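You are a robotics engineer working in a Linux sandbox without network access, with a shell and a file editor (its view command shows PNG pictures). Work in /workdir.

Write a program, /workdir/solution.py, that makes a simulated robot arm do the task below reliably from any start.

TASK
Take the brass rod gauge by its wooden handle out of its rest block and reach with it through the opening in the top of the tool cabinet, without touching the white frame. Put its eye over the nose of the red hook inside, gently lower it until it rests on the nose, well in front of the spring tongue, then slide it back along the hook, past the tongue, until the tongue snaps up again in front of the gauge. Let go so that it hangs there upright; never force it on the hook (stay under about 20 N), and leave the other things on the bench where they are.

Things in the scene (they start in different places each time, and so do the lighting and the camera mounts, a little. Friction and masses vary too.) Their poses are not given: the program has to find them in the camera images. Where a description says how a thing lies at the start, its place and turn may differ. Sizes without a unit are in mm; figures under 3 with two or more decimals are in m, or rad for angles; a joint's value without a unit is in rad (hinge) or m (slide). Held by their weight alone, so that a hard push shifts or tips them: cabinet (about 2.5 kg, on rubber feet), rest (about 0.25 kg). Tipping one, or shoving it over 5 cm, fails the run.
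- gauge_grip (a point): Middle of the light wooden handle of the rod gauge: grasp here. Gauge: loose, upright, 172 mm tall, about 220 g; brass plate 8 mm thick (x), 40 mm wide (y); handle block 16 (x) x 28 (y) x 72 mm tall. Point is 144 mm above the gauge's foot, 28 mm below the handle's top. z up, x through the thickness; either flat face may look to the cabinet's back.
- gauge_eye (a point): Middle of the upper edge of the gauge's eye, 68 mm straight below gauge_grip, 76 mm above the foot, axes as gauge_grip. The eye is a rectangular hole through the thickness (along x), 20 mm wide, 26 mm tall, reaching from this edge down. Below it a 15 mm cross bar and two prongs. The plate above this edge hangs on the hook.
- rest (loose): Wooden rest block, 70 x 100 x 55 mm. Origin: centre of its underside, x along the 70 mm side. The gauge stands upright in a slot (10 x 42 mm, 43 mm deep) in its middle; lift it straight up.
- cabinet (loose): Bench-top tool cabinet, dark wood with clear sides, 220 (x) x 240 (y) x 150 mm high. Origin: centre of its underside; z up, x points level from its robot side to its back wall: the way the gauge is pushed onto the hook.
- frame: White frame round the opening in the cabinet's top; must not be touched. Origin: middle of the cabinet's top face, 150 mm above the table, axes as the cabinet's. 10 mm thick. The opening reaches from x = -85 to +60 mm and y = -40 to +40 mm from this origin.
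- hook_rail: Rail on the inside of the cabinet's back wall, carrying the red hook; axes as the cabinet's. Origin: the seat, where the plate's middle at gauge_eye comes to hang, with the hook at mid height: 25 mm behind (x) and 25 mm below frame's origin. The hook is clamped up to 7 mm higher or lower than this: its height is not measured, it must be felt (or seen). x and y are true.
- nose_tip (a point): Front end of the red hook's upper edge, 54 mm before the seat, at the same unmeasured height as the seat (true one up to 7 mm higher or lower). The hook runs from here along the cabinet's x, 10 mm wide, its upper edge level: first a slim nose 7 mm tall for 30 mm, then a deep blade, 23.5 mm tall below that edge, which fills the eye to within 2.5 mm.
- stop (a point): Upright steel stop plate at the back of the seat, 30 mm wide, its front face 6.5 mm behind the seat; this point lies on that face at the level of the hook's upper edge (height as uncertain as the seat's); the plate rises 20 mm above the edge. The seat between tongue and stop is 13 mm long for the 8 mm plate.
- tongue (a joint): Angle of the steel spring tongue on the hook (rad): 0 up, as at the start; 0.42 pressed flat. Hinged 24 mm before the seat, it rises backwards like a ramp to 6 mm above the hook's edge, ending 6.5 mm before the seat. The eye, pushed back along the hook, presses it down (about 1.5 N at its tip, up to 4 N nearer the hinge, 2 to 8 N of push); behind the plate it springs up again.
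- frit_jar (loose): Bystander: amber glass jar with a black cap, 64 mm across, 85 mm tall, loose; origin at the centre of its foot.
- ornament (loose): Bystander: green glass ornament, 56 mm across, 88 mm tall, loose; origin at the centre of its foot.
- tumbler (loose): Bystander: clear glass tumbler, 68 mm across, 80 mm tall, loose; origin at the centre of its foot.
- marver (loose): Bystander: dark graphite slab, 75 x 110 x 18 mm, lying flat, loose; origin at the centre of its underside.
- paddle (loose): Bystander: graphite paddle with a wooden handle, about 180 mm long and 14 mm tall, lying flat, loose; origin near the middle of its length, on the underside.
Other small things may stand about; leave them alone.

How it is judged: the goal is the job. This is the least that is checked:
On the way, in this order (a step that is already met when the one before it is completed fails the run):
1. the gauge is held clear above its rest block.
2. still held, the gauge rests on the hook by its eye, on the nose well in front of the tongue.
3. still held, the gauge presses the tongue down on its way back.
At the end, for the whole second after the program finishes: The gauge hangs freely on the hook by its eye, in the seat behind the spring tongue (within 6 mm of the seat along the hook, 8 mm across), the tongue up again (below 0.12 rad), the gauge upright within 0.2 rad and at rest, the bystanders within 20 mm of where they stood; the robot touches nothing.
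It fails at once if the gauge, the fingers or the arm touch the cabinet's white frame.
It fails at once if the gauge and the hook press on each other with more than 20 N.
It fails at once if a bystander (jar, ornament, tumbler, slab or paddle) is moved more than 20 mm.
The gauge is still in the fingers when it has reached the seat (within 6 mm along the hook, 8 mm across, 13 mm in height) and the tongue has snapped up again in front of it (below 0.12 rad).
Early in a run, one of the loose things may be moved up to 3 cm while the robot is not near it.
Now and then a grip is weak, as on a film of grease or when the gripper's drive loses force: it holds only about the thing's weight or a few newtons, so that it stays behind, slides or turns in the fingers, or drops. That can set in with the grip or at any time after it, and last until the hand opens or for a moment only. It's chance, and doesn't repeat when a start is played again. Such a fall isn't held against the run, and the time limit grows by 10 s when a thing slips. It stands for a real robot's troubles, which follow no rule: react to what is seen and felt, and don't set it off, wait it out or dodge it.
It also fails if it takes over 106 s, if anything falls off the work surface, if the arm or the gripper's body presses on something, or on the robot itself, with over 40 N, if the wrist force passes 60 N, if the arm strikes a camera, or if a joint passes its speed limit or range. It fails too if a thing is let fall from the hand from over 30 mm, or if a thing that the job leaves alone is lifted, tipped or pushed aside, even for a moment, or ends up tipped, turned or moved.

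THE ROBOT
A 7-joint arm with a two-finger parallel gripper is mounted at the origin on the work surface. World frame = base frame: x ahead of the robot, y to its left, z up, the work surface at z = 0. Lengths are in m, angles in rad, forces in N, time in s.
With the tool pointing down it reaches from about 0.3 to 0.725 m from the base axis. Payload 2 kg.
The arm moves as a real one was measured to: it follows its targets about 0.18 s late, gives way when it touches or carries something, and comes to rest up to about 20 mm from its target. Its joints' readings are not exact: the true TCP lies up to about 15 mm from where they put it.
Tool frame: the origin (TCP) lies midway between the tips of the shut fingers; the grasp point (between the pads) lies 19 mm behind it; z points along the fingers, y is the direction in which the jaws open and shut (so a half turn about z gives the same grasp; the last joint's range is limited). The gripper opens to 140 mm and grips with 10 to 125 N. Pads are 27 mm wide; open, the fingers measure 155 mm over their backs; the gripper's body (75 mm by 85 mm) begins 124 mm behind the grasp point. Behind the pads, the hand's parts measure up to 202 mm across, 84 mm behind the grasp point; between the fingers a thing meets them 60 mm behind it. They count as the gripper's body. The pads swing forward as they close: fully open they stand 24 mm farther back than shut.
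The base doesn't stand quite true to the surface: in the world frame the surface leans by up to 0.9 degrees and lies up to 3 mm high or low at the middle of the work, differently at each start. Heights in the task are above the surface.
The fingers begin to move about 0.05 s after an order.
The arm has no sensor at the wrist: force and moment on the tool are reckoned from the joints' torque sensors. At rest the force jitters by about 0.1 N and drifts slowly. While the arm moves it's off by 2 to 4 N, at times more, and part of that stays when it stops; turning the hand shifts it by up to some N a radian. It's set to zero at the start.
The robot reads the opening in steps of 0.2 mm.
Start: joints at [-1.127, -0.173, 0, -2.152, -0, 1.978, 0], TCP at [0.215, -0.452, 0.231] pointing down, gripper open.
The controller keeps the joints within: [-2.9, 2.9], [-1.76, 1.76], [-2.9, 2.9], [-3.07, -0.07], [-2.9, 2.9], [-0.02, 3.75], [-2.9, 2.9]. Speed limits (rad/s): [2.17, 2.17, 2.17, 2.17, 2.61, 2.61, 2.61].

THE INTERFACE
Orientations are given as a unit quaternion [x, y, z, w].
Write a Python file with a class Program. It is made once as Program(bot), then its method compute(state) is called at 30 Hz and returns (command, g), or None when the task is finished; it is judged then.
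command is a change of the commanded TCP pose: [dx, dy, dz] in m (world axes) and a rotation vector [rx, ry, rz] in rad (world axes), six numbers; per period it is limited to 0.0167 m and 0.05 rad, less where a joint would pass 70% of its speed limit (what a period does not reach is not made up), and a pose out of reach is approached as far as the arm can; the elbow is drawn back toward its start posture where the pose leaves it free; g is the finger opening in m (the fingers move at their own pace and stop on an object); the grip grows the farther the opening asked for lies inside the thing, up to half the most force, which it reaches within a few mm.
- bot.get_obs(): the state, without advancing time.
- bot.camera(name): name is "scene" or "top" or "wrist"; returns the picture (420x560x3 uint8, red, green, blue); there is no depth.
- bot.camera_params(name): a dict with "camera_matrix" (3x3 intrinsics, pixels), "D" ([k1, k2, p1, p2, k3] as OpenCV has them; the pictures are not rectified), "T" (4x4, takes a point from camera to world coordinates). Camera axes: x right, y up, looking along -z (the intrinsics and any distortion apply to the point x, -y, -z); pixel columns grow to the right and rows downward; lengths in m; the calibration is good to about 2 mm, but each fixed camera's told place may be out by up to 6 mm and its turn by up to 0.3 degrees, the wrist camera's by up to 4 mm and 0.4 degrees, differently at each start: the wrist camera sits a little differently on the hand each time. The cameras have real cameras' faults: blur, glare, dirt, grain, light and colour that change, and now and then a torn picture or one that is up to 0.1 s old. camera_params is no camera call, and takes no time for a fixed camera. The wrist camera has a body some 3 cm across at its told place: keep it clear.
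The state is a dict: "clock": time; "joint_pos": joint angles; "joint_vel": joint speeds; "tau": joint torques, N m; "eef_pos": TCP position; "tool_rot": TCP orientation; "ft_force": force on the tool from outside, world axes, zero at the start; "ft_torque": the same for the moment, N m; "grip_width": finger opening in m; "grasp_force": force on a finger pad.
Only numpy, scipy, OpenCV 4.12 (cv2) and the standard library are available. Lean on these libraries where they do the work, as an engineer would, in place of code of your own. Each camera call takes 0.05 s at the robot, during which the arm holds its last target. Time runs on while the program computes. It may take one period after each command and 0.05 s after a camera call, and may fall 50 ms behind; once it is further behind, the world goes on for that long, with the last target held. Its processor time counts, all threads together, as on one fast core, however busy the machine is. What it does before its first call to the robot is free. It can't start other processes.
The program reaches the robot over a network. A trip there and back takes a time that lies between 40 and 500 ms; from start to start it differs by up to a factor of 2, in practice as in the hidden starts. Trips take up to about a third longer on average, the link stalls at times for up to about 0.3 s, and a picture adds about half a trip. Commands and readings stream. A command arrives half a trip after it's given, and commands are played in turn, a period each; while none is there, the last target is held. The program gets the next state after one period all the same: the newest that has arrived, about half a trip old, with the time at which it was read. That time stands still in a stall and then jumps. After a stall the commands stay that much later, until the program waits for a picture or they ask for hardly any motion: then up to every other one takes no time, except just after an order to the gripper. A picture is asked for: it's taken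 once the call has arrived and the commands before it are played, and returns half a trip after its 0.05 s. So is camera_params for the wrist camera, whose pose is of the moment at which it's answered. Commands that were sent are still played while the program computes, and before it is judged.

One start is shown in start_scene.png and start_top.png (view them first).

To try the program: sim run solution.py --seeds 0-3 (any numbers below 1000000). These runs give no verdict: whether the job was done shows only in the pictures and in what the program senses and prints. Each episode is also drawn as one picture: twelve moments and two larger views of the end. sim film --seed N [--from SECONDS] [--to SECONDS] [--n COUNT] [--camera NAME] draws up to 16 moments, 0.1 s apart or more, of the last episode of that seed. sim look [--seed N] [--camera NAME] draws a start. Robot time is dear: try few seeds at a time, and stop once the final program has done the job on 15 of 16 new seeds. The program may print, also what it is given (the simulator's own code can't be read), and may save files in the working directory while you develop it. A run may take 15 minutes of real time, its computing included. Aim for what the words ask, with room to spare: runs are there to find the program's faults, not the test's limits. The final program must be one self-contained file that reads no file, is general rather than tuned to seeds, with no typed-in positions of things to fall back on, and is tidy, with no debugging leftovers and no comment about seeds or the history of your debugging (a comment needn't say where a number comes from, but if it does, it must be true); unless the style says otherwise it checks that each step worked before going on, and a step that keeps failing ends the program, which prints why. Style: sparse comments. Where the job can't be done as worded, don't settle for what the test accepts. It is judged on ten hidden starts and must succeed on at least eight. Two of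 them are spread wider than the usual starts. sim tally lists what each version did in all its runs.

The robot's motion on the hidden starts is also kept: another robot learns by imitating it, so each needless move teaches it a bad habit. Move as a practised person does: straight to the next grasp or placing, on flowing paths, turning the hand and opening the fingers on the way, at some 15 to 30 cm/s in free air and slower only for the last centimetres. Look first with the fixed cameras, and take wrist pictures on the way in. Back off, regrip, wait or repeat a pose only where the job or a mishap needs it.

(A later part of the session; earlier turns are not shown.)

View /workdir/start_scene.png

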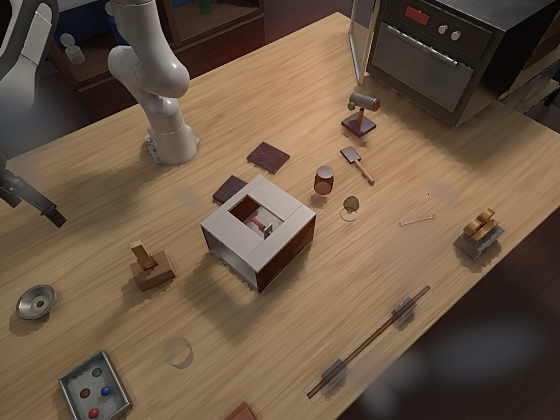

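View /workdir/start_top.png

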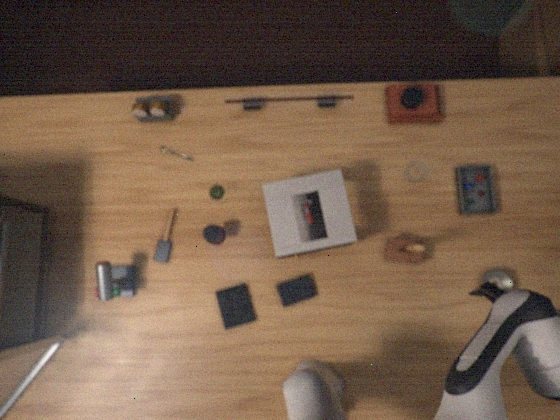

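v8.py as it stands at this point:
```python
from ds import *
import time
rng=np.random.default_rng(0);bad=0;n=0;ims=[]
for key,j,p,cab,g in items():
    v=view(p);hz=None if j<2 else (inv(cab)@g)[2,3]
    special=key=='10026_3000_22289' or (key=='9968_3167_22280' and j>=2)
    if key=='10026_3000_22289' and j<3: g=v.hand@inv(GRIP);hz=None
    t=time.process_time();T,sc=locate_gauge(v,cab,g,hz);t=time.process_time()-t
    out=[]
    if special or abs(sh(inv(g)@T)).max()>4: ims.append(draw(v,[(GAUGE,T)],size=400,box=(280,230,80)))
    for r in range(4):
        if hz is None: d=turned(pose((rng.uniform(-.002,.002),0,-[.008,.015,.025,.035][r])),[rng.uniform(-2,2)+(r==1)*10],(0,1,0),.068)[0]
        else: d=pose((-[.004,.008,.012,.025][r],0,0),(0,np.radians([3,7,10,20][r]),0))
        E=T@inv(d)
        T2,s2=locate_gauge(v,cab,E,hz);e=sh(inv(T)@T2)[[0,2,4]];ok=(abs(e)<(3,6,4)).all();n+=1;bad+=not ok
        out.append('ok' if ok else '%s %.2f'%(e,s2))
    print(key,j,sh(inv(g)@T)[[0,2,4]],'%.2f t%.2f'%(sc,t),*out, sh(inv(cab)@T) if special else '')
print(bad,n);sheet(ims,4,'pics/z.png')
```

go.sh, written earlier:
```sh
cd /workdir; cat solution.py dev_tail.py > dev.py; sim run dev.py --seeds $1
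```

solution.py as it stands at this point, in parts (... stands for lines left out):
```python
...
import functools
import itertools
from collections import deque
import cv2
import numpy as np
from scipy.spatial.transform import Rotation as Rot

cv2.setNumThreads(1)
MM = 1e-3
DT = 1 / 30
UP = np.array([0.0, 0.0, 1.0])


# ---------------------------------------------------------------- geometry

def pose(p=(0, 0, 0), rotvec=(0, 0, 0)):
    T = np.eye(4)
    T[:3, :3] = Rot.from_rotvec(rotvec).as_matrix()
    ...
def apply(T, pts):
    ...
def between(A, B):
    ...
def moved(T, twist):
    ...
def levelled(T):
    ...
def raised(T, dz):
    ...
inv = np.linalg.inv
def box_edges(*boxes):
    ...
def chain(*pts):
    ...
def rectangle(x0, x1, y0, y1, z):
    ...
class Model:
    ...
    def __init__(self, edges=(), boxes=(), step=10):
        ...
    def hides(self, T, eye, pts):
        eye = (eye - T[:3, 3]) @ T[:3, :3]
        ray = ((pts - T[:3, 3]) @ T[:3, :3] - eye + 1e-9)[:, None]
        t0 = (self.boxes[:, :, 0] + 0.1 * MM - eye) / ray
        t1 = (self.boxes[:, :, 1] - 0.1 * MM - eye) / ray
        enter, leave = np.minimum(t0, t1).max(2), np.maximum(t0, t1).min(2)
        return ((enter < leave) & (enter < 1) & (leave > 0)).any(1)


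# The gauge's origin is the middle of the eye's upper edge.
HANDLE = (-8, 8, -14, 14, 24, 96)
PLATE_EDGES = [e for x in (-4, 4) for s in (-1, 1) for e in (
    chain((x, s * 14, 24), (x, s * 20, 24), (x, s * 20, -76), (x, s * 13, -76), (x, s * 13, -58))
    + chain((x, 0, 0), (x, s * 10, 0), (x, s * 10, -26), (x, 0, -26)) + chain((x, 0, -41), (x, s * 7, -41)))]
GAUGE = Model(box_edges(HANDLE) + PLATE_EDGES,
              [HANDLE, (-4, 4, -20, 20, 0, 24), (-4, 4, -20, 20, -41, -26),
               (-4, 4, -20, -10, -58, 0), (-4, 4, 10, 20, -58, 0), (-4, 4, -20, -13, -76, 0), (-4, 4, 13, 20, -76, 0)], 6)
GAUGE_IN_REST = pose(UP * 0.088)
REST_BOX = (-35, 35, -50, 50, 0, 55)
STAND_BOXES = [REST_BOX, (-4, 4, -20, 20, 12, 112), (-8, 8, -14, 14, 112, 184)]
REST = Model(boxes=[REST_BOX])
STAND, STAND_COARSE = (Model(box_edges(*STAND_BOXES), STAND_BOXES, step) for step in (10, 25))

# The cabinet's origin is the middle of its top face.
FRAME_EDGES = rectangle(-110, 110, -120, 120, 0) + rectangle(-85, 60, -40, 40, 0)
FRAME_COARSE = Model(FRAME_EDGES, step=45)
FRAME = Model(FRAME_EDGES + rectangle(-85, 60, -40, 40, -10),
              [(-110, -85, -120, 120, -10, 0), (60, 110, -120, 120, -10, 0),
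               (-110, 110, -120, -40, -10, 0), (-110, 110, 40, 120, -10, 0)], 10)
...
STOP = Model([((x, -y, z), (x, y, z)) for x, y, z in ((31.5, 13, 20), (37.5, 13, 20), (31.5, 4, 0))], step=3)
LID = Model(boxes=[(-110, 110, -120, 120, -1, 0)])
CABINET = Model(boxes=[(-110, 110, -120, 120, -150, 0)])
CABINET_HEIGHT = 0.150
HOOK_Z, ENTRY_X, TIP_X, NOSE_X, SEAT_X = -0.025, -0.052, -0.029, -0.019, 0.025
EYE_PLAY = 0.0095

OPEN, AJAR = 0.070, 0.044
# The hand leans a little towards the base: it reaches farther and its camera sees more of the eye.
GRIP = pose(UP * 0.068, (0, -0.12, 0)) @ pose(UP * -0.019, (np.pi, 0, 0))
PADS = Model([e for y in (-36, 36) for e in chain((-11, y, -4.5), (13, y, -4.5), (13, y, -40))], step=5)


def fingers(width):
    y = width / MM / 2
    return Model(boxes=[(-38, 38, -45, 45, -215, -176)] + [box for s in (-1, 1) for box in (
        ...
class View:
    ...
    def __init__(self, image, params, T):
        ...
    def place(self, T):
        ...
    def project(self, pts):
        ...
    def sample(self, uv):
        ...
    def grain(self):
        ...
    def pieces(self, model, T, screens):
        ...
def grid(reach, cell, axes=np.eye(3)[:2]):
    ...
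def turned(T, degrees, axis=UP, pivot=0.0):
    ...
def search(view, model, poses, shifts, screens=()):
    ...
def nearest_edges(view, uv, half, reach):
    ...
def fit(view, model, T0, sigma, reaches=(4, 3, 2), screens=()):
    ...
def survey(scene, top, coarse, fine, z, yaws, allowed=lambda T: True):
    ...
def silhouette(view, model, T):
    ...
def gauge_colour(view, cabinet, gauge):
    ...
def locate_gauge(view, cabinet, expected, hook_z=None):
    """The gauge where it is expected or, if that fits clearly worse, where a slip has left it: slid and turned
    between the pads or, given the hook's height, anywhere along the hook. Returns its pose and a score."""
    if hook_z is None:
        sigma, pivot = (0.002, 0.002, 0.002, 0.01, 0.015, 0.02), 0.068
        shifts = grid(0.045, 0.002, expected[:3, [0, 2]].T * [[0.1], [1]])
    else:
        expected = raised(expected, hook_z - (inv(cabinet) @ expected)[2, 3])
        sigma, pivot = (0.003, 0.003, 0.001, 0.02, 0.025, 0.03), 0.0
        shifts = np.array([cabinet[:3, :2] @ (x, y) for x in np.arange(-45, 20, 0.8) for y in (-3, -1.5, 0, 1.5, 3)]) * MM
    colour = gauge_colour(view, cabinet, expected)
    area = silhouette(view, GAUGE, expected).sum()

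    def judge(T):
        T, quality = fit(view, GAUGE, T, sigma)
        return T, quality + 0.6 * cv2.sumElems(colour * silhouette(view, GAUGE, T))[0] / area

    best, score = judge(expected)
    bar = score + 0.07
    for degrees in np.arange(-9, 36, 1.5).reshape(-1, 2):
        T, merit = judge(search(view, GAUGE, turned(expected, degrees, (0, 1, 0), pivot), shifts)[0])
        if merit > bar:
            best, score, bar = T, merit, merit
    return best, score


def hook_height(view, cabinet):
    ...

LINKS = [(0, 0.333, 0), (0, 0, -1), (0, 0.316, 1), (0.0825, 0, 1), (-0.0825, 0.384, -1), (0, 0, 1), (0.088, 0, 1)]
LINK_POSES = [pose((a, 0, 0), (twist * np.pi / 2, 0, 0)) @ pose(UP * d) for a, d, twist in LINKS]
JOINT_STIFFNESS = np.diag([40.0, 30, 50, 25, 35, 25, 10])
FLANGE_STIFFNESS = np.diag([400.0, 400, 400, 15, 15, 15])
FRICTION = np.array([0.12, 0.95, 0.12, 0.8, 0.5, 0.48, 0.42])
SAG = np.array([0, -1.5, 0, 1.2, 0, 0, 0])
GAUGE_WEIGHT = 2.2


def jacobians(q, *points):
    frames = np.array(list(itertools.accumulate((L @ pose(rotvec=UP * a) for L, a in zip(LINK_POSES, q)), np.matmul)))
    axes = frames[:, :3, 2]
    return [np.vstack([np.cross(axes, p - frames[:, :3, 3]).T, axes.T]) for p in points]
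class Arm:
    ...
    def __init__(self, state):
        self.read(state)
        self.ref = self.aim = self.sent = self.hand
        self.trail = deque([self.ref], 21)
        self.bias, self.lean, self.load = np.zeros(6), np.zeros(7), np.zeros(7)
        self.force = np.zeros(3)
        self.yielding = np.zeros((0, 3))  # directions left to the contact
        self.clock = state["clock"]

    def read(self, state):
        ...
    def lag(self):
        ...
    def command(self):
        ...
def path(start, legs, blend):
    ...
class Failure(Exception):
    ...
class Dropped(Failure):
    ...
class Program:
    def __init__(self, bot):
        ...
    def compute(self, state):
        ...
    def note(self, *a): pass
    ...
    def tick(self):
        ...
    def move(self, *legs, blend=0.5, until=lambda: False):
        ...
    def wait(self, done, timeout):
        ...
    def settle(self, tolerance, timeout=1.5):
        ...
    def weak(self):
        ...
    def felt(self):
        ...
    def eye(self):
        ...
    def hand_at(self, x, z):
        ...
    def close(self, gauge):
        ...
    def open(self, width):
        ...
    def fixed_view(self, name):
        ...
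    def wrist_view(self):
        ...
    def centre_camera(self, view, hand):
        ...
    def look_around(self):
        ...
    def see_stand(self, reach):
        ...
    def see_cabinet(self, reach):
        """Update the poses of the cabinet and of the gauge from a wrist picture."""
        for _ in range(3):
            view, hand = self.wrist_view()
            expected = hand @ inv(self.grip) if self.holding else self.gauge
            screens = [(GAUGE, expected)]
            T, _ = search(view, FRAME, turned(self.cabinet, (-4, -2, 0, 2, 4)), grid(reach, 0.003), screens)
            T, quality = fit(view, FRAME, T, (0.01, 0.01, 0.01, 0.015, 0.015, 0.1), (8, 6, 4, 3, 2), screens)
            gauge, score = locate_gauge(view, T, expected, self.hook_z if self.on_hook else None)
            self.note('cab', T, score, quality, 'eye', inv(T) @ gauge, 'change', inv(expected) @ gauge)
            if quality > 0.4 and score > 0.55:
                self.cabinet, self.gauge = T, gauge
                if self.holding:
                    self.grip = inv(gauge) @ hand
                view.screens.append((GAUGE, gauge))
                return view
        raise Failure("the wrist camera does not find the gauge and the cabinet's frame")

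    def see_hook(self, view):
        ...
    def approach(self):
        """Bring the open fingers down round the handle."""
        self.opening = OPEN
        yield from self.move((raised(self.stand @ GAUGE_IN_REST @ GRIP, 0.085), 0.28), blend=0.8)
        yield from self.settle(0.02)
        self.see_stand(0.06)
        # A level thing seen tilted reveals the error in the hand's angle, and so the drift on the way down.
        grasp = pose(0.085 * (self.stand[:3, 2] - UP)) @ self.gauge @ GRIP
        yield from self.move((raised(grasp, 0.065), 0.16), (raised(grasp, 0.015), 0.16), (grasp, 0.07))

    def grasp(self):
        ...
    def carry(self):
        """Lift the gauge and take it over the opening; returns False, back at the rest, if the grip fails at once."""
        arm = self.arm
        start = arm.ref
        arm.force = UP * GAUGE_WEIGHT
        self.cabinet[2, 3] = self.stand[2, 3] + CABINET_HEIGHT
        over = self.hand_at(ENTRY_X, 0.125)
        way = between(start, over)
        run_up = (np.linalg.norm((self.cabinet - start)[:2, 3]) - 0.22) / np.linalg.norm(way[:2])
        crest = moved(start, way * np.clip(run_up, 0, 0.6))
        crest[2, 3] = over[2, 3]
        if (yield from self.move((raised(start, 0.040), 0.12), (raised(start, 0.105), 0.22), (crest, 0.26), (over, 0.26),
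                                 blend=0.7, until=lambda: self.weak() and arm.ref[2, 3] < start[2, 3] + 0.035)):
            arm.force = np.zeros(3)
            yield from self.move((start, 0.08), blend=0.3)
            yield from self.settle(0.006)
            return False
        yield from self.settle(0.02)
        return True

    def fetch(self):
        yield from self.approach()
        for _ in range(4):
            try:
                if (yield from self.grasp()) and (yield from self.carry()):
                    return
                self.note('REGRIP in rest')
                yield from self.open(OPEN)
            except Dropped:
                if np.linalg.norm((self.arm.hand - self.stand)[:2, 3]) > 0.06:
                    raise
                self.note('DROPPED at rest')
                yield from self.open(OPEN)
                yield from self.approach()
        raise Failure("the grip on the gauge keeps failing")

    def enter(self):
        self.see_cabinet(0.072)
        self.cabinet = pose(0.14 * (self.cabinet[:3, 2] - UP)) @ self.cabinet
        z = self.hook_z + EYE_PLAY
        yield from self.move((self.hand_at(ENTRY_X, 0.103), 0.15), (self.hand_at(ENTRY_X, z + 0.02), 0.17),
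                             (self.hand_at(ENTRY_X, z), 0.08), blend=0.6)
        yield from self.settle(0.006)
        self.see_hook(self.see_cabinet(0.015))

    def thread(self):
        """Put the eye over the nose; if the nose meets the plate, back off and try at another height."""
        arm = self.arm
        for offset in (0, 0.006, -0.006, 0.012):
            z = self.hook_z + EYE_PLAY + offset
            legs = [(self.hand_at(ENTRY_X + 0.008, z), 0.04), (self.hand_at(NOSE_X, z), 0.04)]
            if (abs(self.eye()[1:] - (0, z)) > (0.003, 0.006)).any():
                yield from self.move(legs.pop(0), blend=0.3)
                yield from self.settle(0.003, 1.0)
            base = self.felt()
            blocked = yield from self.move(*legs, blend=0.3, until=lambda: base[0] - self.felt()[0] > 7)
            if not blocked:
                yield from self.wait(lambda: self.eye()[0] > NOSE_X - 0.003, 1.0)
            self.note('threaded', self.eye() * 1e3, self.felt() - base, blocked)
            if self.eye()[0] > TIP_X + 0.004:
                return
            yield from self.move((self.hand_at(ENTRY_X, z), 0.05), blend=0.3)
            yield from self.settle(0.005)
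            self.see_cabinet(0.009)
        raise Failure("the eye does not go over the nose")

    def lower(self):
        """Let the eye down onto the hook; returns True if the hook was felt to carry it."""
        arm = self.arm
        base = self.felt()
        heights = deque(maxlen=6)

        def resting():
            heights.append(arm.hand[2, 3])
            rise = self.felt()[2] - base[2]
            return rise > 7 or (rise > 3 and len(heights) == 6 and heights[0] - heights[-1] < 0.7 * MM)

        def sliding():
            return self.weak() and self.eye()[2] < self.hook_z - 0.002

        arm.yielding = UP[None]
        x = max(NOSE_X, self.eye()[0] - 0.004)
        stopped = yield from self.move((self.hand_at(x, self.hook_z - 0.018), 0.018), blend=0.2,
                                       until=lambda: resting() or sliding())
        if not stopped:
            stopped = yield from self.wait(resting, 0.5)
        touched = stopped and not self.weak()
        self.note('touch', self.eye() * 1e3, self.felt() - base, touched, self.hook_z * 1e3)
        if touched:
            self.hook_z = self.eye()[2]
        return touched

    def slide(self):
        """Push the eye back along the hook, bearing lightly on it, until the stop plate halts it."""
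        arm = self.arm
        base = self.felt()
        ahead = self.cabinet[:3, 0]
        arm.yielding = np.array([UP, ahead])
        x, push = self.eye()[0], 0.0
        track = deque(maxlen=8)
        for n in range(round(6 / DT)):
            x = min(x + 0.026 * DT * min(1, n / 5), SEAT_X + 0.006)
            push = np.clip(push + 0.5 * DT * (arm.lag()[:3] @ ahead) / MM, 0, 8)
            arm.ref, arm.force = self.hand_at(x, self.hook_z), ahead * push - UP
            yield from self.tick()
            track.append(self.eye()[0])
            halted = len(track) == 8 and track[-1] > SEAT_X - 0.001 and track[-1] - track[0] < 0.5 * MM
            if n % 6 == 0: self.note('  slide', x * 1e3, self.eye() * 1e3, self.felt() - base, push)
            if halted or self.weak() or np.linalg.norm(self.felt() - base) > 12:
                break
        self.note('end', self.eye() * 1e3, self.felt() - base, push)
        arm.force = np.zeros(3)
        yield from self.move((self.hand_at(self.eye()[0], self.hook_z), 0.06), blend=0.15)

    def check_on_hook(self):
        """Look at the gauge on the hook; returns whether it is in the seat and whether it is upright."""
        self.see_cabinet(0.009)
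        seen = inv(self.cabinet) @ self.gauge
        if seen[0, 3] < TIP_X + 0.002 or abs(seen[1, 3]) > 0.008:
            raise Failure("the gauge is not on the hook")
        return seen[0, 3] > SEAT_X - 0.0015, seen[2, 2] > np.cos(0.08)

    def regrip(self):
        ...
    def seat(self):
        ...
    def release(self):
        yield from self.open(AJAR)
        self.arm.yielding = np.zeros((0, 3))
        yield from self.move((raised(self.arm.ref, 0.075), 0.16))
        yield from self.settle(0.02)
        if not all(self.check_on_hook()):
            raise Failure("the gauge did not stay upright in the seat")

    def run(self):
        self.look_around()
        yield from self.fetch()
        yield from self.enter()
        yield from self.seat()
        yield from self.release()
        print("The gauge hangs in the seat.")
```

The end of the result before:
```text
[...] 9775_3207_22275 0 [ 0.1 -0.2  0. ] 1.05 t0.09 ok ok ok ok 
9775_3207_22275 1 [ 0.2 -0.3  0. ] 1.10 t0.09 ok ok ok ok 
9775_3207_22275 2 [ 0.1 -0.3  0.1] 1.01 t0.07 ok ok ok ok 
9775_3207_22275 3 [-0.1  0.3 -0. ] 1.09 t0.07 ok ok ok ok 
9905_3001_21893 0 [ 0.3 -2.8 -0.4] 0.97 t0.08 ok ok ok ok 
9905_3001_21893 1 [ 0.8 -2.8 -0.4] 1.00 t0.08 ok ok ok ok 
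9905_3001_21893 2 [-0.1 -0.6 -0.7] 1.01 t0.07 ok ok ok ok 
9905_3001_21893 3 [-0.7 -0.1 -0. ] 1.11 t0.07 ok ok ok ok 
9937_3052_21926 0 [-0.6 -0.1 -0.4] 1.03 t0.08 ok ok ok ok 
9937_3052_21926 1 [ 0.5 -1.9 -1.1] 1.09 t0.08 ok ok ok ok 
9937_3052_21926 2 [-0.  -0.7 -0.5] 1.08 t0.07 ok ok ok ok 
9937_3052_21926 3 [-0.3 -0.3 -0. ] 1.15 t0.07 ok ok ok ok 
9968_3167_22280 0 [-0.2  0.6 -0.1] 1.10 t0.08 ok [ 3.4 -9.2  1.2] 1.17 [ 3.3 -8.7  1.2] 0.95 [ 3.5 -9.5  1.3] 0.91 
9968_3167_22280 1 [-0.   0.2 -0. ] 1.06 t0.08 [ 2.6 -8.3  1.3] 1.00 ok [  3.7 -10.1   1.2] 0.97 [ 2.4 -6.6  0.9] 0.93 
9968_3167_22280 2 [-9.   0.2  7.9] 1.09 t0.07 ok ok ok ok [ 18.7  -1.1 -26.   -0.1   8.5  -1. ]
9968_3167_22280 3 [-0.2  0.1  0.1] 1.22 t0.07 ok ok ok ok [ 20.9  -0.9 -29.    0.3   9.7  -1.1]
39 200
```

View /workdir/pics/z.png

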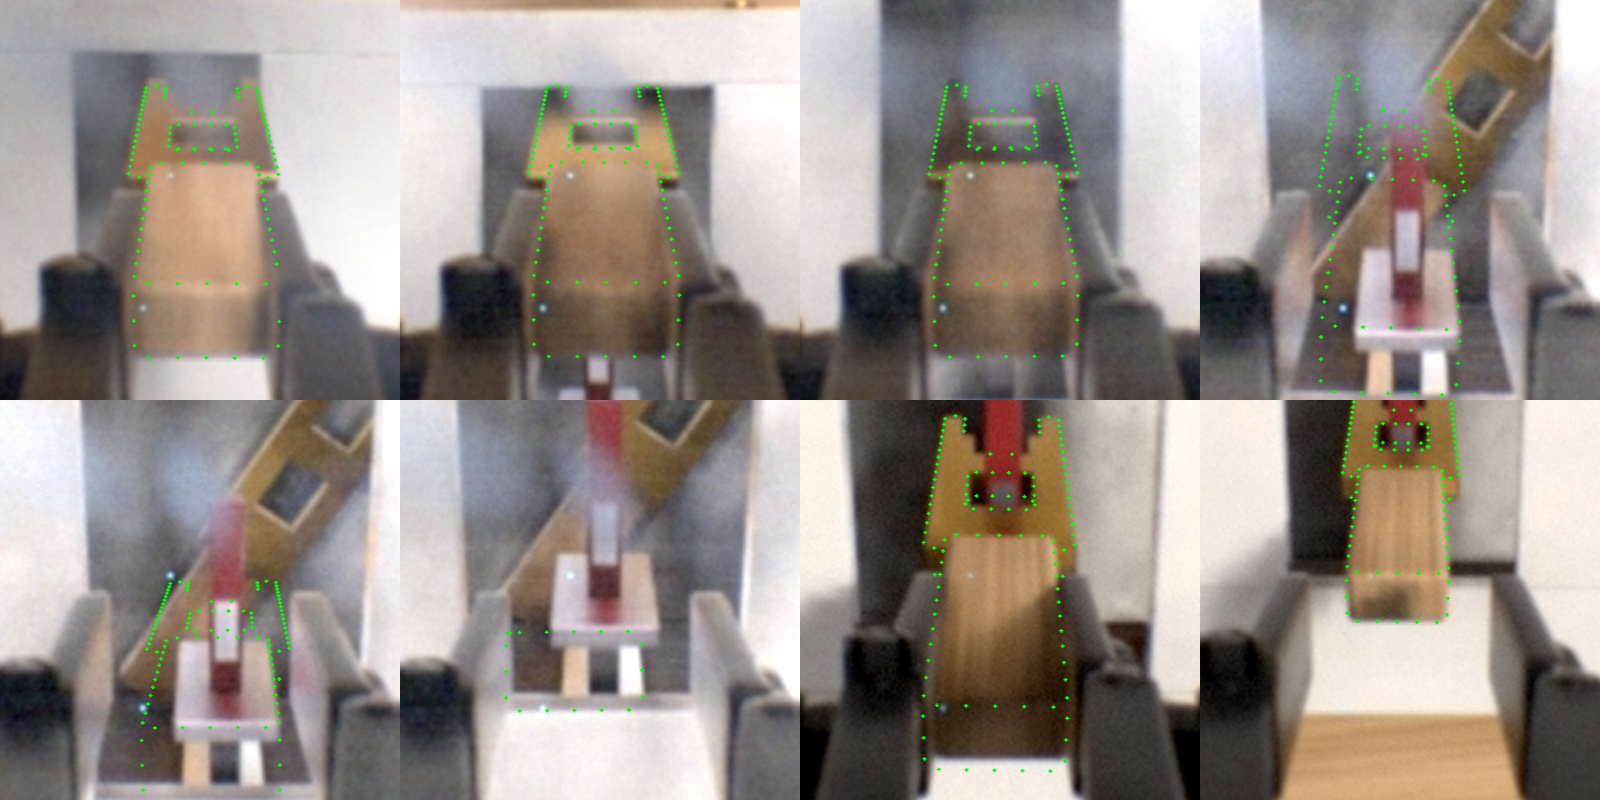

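```bash
cd /workdir; python - <<'E'
s=open('solution.py').read()
def rep(a,b):
    global s
    assert a in s,a
    s=s.replace(a,b)
a=s.index('    if hook_z is None:');b=s.index('    colour = gauge_colour')
s=s[:a]+'''    if hook_z is None:
        sigma = (0.0015, 0.002, 0.0025, 0.01, 0.015, 0.02)
        starts = turned(expected, np.arange(-6, 30, 1.5), (0, 1, 0), GRIP_Z)
        shifts = np.array([expected[:3, [0, 2]] @ (x, z) for x in (-1, 0, 1) for z in np.arange(-42, 7, 1.5)]) * MM
    else:
        sigma = (0.003, 0.003, 0.001, 0.02, 0.025, 0.03)
        x, y, z = (inv(cabinet) @ expected)[:3, 3]
        expected = raised(expected, hook_z - z)
        starts = turned(cabinet @ pose((x, y, hook_z)), np.arange(-12, 30, 1.5), (0, 1, 0))
        shifts = np.array([cabinet[:3, :2] @ (x, y) for x in np.arange(-45, 20, 0.8) for y in (-3, -1.5, 0, 1.5, 3)]) * MM
'''+s[b:]
rep('''    for degrees in np.arange(-9, 36, 1.5).reshape(-1, 2):
        T, merit = judge(search(view, GAUGE, turned(expected, degrees, (0, 1, 0), pivot), shifts)[0])''','''    for pair in zip(starts[::2], starts[1::2]):
        T, merit = judge(search(view, GAUGE, pair, shifts)[0])''')
rep("GRIP = pose(UP * 0.068,","GRIP = pose(UP * GRIP_Z,")
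rep("GAUGE_IN_REST = pose(UP * 0.088)","GRIP_Z = 0.068\nGAUGE_IN_REST = pose(UP * 0.088)")
rep("score > 0.55:\n                self.cabinet, self.gauge","score > (0.45 if self.holding else 0.7):\n                self.cabinet, self.gauge")
rep('''        # A level thing seen tilted reveals the error in the hand's angle, and so the drift on the way down.
        grasp = pose(0.085 * (self.stand[:3, 2] - UP)) @ self.gauge @ GRIP
''','''        grasp = after_descent(self.gauge, 0.085) @ GRIP
''')
rep("        self.cabinet = pose(0.14 * (self.cabinet[:3, 2] - UP)) @ self.cabinet\n","        self.cabinet = after_descent(self.cabinet, 0.14)\n")
rep('''def path(''','''def after_descent(T, drop):
    """Where a thing seen from the wrist will seem to be once the hand has come down by `drop`."""
    return pose(drop * HAND_ROLL * np.cross(UP, T[:3, 3]) / np.hypot(*T[:2, 3])) @ T


def path(''')
rep("GAUGE_WEIGHT = 2.2","HAND_ROLL = 0.026  # the hand's true roll about the line from the base differs from the joints' reading\nGAUGE_WEIGHT = 2.2")
rep('''        self.cabinet[2, 3] = self.stand[2, 3] + CABINET_HEIGHT
''','')
rep('''    def fetch(self):
        yield from self.approach()
''','''    def fetch(self):
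        surveyed = self.stand
        yield from self.approach()
        # The wrist camera's disagreement with the fixed cameras largely carries over to the cabinet.
        self.cabinet = pose(np.clip((self.stand - surveyed)[:3, 3], -0.015, 0.015)) @ self.cabinet
''')
rep('''        base = self.felt()
        ahead = self.cabinet[:3, 0]
        arm.yielding = np.array([UP, ahead])
''','''        ahead = self.cabinet[:3, 0]
        upright = self.hand_at(self.eye()[0], self.hook_z)
        if np.linalg.norm(between(arm.ref, upright)[3:]) > 0.04:
            yield from self.move((upright, 0.02), blend=0.3)
        arm.yielding = np.array([UP, ahead])
        base = self.felt()
''')
a=s.index('    def check_on_hook');b=s.index('    def run(self)')
s=s[:a]+'''    def see_on_hook(self):
        """Look at the gauge on the hook; returns its place along the hook and its tilt."""
        self.see_cabinet(0.009)
        seen = inv(self.cabinet) @ self.gauge
        if seen[0, 3] < TIP_X + 0.002 or abs(seen[1, 3]) > 0.009:
            raise Failure("the gauge is not on the hook")
        return seen[0, 3], np.arccos(min(1.0, seen[2, 2]))

    def regrip(self):
        """Let the gauge hang on the hook and take it afresh."""
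        self.arm.yielding = NOWHERE
        for _ in range(3):
            self.note('REGRIP on hook')
            if self.opening != AJAR:
                yield from self.open(AJAR)
                self.see_on_hook()
            handle = apply(inv(self.cabinet) @ self.gauge, UP * GRIP_Z)
            yield from self.move((self.cabinet @ pose(handle - UP * GRIP_Z) @ GRIP, 0.08), blend=0.4)
            yield from self.settle(0.003)
            if (yield from self.close(self.gauge)):
                self.arm.yielding = UP[None]
                return
        raise Failure("the grip on the gauge keeps failing")

    def release(self):
        """Let go and rise clear of the handle; returns whether the gauge hangs upright in the seat."""
        yield from self.open(AJAR)
        self.arm.yielding = NOWHERE
        yield from self.move((raised(self.arm.ref, 0.075), 0.16))
        yield from self.settle(0.02)
        x, tilt = self.see_on_hook()
        return x > SEAT_X - 0.002 and tilt < 0.12

    def hang(self):
        for attempt in range(5):
            try:
                if attempt == 0:
                    yield from self.thread()
                    self.on_hook = True
                    firm = yield from self.lower()
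                if firm:
                    yield from self.slide()
            except Dropped:
                if self.eye()[0] < TIP_X:
                    raise
                self.on_hook, firm = True, False
                self.gauge = self.arm.hand @ inv(self.grip)
                yield from self.open(AJAR)
            reckoned = self.eye()
            x, tilt = self.see_on_hook()
            slipped = not firm or self.weak() or tilt > 0.06 or np.linalg.norm(self.eye() - reckoned) > 0.005
            if self.holding and x > SEAT_X - (0.0015 if attempt else 0) and (yield from self.release()):
                return
            if slipped or not self.holding or attempt > 1:
                yield from self.regrip()
            firm = True
        raise Failure("the gauge does not slide past the tongue into the seat")

'''+s[b:]
rep('''        yield from self.seat()
        yield from self.release()
''','''        yield from self.hang()
''')
rep("np.zeros((0, 3))  #","NOWHERE  #")
rep("UP = np.array([0.0, 0.0, 1.0])","UP = np.array([0.0, 0.0, 1.0])\nNOWHERE = np.zeros((0, 3))")
open('solution.py','w').write(s)
E
OMP_NUM_THREADS=1 python v8.py | grep -v "ok ok ok ok"; bash go.sh 5,6,10-13 | grep -v "  slide"
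```

```text
10026_3000_21935 0 [-0.   0.4 -0.2] 0.84 t0.07 ok [ 3.3 -9.6  0.8] 0.85 ok ok 
10026_3000_21935 2 [-0.2  0.3 -0.4] 0.90 t0.07 [ 4.5  0.4 -4. ] 0.88 [ 6.3  0.3 -5.1] 0.94 [ 11.1  -0.5 -10.4] 0.74 [15.2  1.  -0.8] 0.86 
10026_3000_22289 1 [-0.7  3.5 -1.4] 0.92 t0.07 ok [ 3.8  3.1 -3.6] 1.08 ok ok [-59.1   2.1  43.3  -0.3  18.   -0.6]
10026_3000_22289 3 [ 0.4 -0.7  0.1] 0.50 t0.08 [ 4.7  0.3 -2.9] 0.48 [ 7.   1.  -6.2] 0.45 [11.7  1.3 -9.7] 0.41 ok [-10.4  -4.8 -19.5  -0.9   3.5  -2.3]
10026_3000_22289 4 [ 0.3  0.4 -0.3] 0.46 t0.08 [ 3.4 -0.7 -2.7] 0.34 [ 7.7 -1.2 -6.8] 0.38 [-24.8   2.9  16.2] 0.44 [ 19.9  -4.7 -20. ] 0.50 [ 15.3  -2.1 -17.1   1.7  -9.6   0.8]
10026_3000_22289 5 [ 0.1  0.  -0. ] 0.42 t0.08 [-16.9   7.1   9.6] 0.35 [-12.5   5.1   7.1] 0.44 [-12.5   5.1   7.1] 0.46 [-12.5   5.1   7.1] 0.47 [ 38.6  -5.9 -16.5  -0.4 -19.3   0.5]
10068_2959_21925 0 [-0.7  0.5 -0.4] 0.66 t0.07 ok ok [-0.3 24.5  0.5] 0.53 [-0.6 11.4  5.3] 0.36 
10077_2793_22295 0 [-0.1  0.2 -0. ] 0.66 t0.06 ok ok [-0.7 28.   0.8] 0.54 [ 0.8 35.7 -3.5] 0.49 
10286_2912_22292 0 [ 0.9 -0.5  0. ] 1.01 t0.07 ok ok [ 2.9 -7.8  1.1] 0.91 ok 
22 200
seed 5: ran (22.63 s, 1.02 s of it while the program computed)
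  peaks (forces smoothed over 0.04 s; joint_speed as a share of its limit): {'wrist_N': 6.62, 'joint_speed': 0.2}
  printed:
    0.1 survey cab [577.1 -16.3 150.    0.    0.   -5.8] 0.89
    0.1 survey stand [ 501.  -336.9   -0.     0.     0.   -17.6] 0.49 -32.00
    4.1 pads [-1.2 -1.2  0.  -0.  -0.  -0. ] 0.42
    4.1 stand [ 500.5 -344.4    0.2   -0.5   -0.6  -19.1] 0.60 [-0.   0.1 88.   0.1  0.  -0.1] 0.64
    6.0 stand [ 501.7 -342.3   -0.    -0.2   -0.8  -18.9] 0.58 [ 0.3  0.1 88.   0.  -0.2 -0.1] 0.66
    6.0 miss [-1.6 -0.8  0.2]
    10.0 cab [556.2  -8.9 154.5  -0.8   0.3  -7.2] 1.05 0.79 eye [-31.6 -15.6 122.1   1.1  -0.7   1.9] change [-0.1 -0.1 -0.   0.3 -0.   0.3]
    12.5 cab [555.1  -5.8 155.7  -0.1  -1.3  -7. ] 1.11 0.70 eye [-52.4   0.1 -22.5  -0.7   1.7  -0.4] change [ 0.1 -0.2  0.3 -0.1  0.1 -0.3]
    12.5 hook -31.50 0.66
    14.0 threaded [-21.4  -0.5 -22.3] [-1.3 -0.8  1.9] False
    15.4 touch [-15.9   0.1 -31.2] [-1.6  0.7  3.2] True -31.75
    18.2 end [ 28.1   0.2 -31.7] [ 0.6 -0.7 -3.4] 1.34
    18.9 cab [556.2  -4.8 153.9   0.   -1.   -6.9] 1.04 0.68 eye [ 27.3  -1.1 -31.2  -0.1   0.   -0.5] change [ 0.3 -0.1 -1.4  0.   0.3 -0.4]
    21.1 cab [556.3  -6.  154.3  -0.4  -1.   -7. ] 1.20 0.70 eye [ 27.5  -0.8 -31.1   0.7  -0.   -0.6] change [ 0.4 -1.2  0.5  0.3 -0.1 -0.1]
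    The gauge hangs in the seat.
    saved 9968_3167_22497
seed 6: ran (24.48 s, 0.96 s of it while the program computed)
  peaks (forces smoothed over 0.04 s; joint_speed as a share of its limit): {'wrist_N': 4.5, 'joint_speed': 0.33}
  printed:
    0.1 survey cab [523.2 -77.4 150.    0.    0.   -3.3] 0.83
    0.1 survey stand [382.8 379.3   0.    0.    0.    6.9] 0.55 -18.50
    5.8 pads [ 2.9 -1.8  0.  -0.  -0.  -0. ] 0.76
    5.8 stand [398.2 377.4  11.    0.3  -0.7   6.3] 0.45 [ 0.1 -0.1 88.  -0.1 -0.  -0. ] 0.58
    7.6 stand [396.6 379.3  11.5   0.6  -0.6   6.5] 0.46 [-0.1 -0.1 88.  -0.1  0.  -0.2] 0.56
    7.6 miss [ 0.2 -0.7  1.1]
    12.1 cab [554.1 -90.5 163.9  -0.8  -1.1  -4.6] 0.90 0.76 eye [-64.4   2.1 121.3  -0.1   1.2   1.2] change [ 2.1 -0.5 -2.  -0.1  0.3  0.1]
    14.5 cab [552.9 -86.5 163.4  -0.8  -1.4  -4.4] 0.91 0.60 eye [-51.9   0.7  -4.9   0.    0.   -1.4] change [-1.3 -0.3  2.9  0.1 -0.4 -0.4]
    14.5 hook -19.00 0.25
    16.0 threaded [-21.8   2.4  -8.6] [ 0.5 -0.2 -1.5] False
    17.4 touch [-17.4  -0.7 -20. ] [-0.9  1.6  3.9] True -18.50
    20.1 end [ 27.2   0.7 -21.2] [-0.1  0.5 -0.2] 1.57
    20.9 cab [553.9 -86.2 161.2  -0.7  -0.6  -4.2] 0.91 0.56 eye [ 27.7   0.3 -19.7  -0.   -0.4  -0.2] change [-0.   0.3 -1.   0.   0.3 -0.1]
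    23.0 cab [553.4 -88.1 161.1  -0.6  -1.   -4.4] 0.83 0.63 eye [ 27.4   0.3 -19.   -0.2   0.2   0.2] change [-0.6 -2.1  0.7 -0.1  0.2  0.3]
    The gauge hangs in the seat.
    saved 10026_3000_22498
seed 10: ran (20.54 s, 0.99 s of it while the program computed)
  peaks (forces smoothed over 0.04 s; joint_speed as a share of its limit): {'wrist_N': 3.67, 'joint_speed': 0.21}
  printed:
    0.1 survey cab [ 666.5 -145.3  150.     0.     0.   -10.1] 0.93
    0.1 survey stand [ 504.5 -414.    -0.     0.     0.    -2.3] 0.47 -24.50
    3.9 pads [3.6 2.  0.  0.  0.  0. ] 0.40
    3.9 stand [ 505.7 -430.5    4.3   -1.6    0.3   -4.1] 0.48 [-0.3 -0.1 88.  -0.1  0.1  0. ] 0.64
    5.5 stand [ 507.  -429.2    6.6   -1.2   -0.1   -3.7] 0.51 [-0.1  0.  87.9  0.   0.1 -0.1] 0.54
    5.5 miss [-2.2 -2.8  3.3]
    9.2 cab [ 678.4 -181.8  157.5   -0.9   -1.   -11. ] 1.11 0.80 eye [-69.1  15.8 125.8   0.6   0.5   1.5] change [-0.3 -1.2  0.6 -0.3 -0.   0.5]
    11.3 cab [ 678.1 -176.8  156.9   -1.1   -0.8  -10.7] 1.10 0.68 eye [-50.7  -1.  -14.8   0.3   0.   -0.5] change [-0.   0.1 -0.3  0.1 -0.1 -0.3]
    11.3 hook -26.50 0.35
    12.7 threaded [-21.7   1.2 -14.9] [ 1.   0.2 -0.6] False
    13.9 touch [-18.3  -0.9 -23. ] [-0.  -0.5  3.7] True -24.50
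    16.5 end [ 26.9  -1.4 -23.7] [-1.1  1.2 -1.8] 0.50
    17.1 cab [ 678.5 -176.   155.8   -0.9   -0.6  -10.8] 1.10 0.69 eye [ 26.8  -2.2 -22.6  -0.5  -0.1   0.6] change [ 0.3  0.1 -0.2  0.   0.   0.6]
    19.1 cab [ 678.4 -177.9  156.    -1.    -0.7  -10.9] 1.15 0.75 eye [ 27.1  -1.5 -22.9   2.1   0.1  -0.8] change [ 0.5 -1.4 -0.1  2.5  0.1 -1.5]
    The gauge hangs in the seat.
    saved 10035_2924_22497
seed 11: ran (25.35 s, 1.01 s of it while the program computed)
  peaks (forces smoothed over 0.04 s; joint_speed as a share of its limit): {'wrist_N': 4.53, 'joint_speed': 0.31}
  printed:
    0.1 survey cab [594.5  93.1 150.    0.    0.  -13.3] 0.82
    0.1 survey stand [ 379.  -420.1   -0.     0.     0.    17.1] 0.51 -30.50
    4.6 pads [ 5.7 -2.1  0.   0.  -0.  -0. ] 0.44
    4.6 stand [ 386.7 -426.5    3.3   -1.3   -0.1   16.9] 0.64 [ 0.  -0.  88.  -0.   0.1  0. ] 0.64
    6.5 stand [ 388.7 -425.5    4.    -1.4   -0.3   17.2] 0.60 [-0.5 -0.1 87.8 -0.1  0.3  0.1] 0.54
    6.5 miss [ 0.2 -0.4  1.5]
    7.3 WEAK True 33.60108017921448 0.027334
    7.6 REGRIP in rest
    7.6 WEAK False 9.705485701560974 0.027853
    8.5 stand [ 388.3 -425.6    3.9   -1.7   -0.    17.1] 0.60 [-0.1  0.1 87.8  0.1  0.1  0. ] 0.52
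    8.5 miss [-0.9  0.7 -0.3]
    13.2 cab [603.  116.9 155.7  -0.1  -1.9 -14.5] 1.05 0.78 eye [-40.5 -29.3 124.3   0.5   1.7   1.3] change [ 0.7  0.6 -0.3  0.2  0.1  0. ]
    15.7 cab [600.2 120.8 156.5   0.5  -2.3 -14.1] 1.03 0.65 eye [-49.3   0.5 -22.2  -0.7   0.5  -0.5] change [ 0.5 -0.3 -0.6 -0.2 -0.1 -0. ]
    15.7 hook -31.50 0.70
    17.1 threaded [-21.9  -0.3 -21. ] [-1.8 -1.7 -0.8] False
    18.4 touch [-17.    1.1 -31.9] [1.1 0.3 3.1] True -31.00
    21.1 end [ 29.   -0.9 -33. ] [-2.7  0.5  0.9] 0.06
    21.6 cab [602.  120.8 154.3   0.4  -1.6 -14.2] 0.98 0.66 eye [ 27.5  -1.  -31.2  -0.1  -0.5  -0.2] change [-0.1  0.1 -0.7  0.1  0.2 -0.2]
    23.8 cab [602.2 119.7 154.7   0.6  -1.9 -14.3] 1.23 0.68 eye [ 27.7  -1.1 -31.5  -0.4   0.   -0. ] change [ 0.9 -1.1  0.1 -0.1  0.2  0. ]
    The gauge hangs in the seat.
    saved 9791_2703_22500
seed 12: ran (22.81 s, 0.94 s of it while the program computed)
  peaks (forces smoothed over 0.04 s; joint_speed as a share of its limit): {'wrist_N': 4.59, 'joint_speed': 0.28}
  printed:
    0.1 survey cab [665.5  52.5 150.    0.    0.   -9.2] 0.91
    0.1 survey stand [453.  197.7  -0.    0.    0.   16.5] 0.49 -27.00
    5.2 pads [ 1.3 -0.7  0.  -0.   0.   0. ] 0.59
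    5.2 stand [458.2 194.8   9.9  -1.5  -1.8  15.1] 0.74 [-0.  -0.1 88.  -0.1 -0.  -0. ] 0.73
    6.9 stand [456.6 200.2  10.1  -1.2  -1.7  15.3] 0.65 [-0.  -0.1 87.9 -0.1  0.  -0. ] 0.56
    6.9 miss [-0.   3.1 -0.5]
    7.6 stand [456.1 201.4   9.6  -1.   -1.8  15.4] 0.68 [ 0.1 -0.  87.9 -0.  -0.   0. ] 0.60
    7.6 miss [-0.4  1.  -2.2]
    11.1 cab [656.3  54.2 165.3   0.6  -1.9 -10.3] 1.08 0.85 eye [-30.3  -2.1 119.4  -1.3   1.9   1.3] change [-0.2 -0.6 -0.3 -0.5  0.1  0. ]
    13.4 cab [655.1  58.6 164.8  -0.1  -1.8  -9.8] 1.10 0.76 eye [-51.6  -0.5 -15.7   0.5   0.3   0.2] change [-0.  -0.1  1.1  0.   0.2  0.7]
    13.4 hook -29.50 0.48
    14.9 threaded [-21.4   1.9 -18.2] [-0.  -1.5 -0.9] False
    16.1 touch [-18.5   0.5 -25.3] [-1.7 -0.5  3.3] True -28.25
    18.7 end [ 26.9  -1.5 -25.8] [ 0.4 -0.1  0.1] 0.19
    19.2 cab [655.1  59.4 163.5  -0.4  -2.  -10.1] 1.04 0.70 eye [ 26.9  -2.  -25.2   0.    0.1  -0.1] change [ 0.2  0.1 -0.6  0.  -0.1 -0.3]
    21.3 cab [655.5  57.2 163.8   0.1  -2.  -10.2] 1.08 0.76 eye [ 27.2  -1.6 -25.8  -0.8  -0.3  -0.9] change [ 1.1 -1.6 -0.4 -0.4 -0.4 -0.9]
    The gauge hangs in the seat.
    saved 9867_2785_22517
seed 13: ran (22.42 s, 0.97 s of it while the program computed)
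  peaks (forces smoothed over 0.04 s; joint_speed as a share of its limit): {'wrist_N': 3.15, 'joint_speed': 0.33}
  printed:
    0.1 survey cab [638.4 -54.6 150.    0.    0.   -6.9] 0.88
    0.1 survey stand [ 534.  -317.4   -0.     0.     0.    15.9] 0.47 -32.00
    4.2 pads [ 1.2 -2.4  0.   0.  -0.   0. ] 0.54
    4.2 stand [ 538.3 -328.2    7.3   -0.9    0.2   15.3] 0.59 [-0.2 -0.  88.  -0.   0.1  0. ] 0.67
    5.9 stand [ 539.3 -326.5    7.2   -0.6    0.3   15.8] 0.57 [-0.2 -0.  88.  -0.1  0.1 -0.1] 0.60
    5.9 miss [-1.6 -2.5  0.8]
    6.6 WEAK True 18.910307586193085 0.027507
    6.9 WEAK False 62.5495719909668 0.026469
    7.0 REGRIP in rest
    7.9 stand [ 538.1 -325.3    7.5   -1.    -0.2   15.3] 0.52 [-0.7  0.3 88.   0.4  0.4 -0.1] 0.54
    7.9 miss [-1.4  1.1 -0.8]
    11.4 cab [639.2 -90.2 159.9  -1.3  -0.5  -8. ] 1.03 0.81 eye [-54.   21.3 126.2   1.5   0.4   0.6] change [-0.6  0.2  2.2  0.3 -0.2 -0.6]
    13.6 cab [639.7 -86.5 159.6  -0.7  -0.4  -7.6] 1.10 0.76 eye [-50.8  -0.4 -24.3  -0.5   0.2  -0.1] change [ 0.4 -0.  -1.   0.1  0.1  0.3]
    13.6 hook -32.50 0.38
    15.0 threaded [-21.1  -1.3 -22.4] [-2.8  0.4 -2.2] False
    16.0 touch [-17.6  -1.1 -29.7] [1.  1.  3.5] True -32.00
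    18.5 end [ 26.9  -0.7 -30. ] [-1.6 -0.   0. ] 0.04
    19.0 cab [639.9 -85.6 158.8  -0.6  -0.3  -7.5] 1.01 0.67 eye [ 27.   -1.8 -29.8  -0.3   0.3   0.3] change [ 0.1 -0.1 -0.7 -0.   0.2  0.5]
    20.9 cab [639.9 -86.6 158.9  -1.3  -0.3  -7.7] 1.22 0.72 eye [ 26.8  -1.7 -29.5   0.4  -0.4  -0.5] change [-0.  -1.4  0.4  0.1 -0.6 -1. ]
    The gauge hangs in the seat.
    saved 10231_2946_22518
seed 5 drawn, picture: /workdir/pics/film_40_5.png
seed 6 drawn, picture: /workdir/pics/film_40_6.png
seed 10 drawn, picture: /workdir/pics/film_40_10.png
seed 11 drawn, picture: /workdir/pics/film_40_11.png
seed 12 drawn, picture: /workdir/pics/film_40_12.png
seed 13 drawn, picture: /workdir/pics/film_40_13.png
6 run
```

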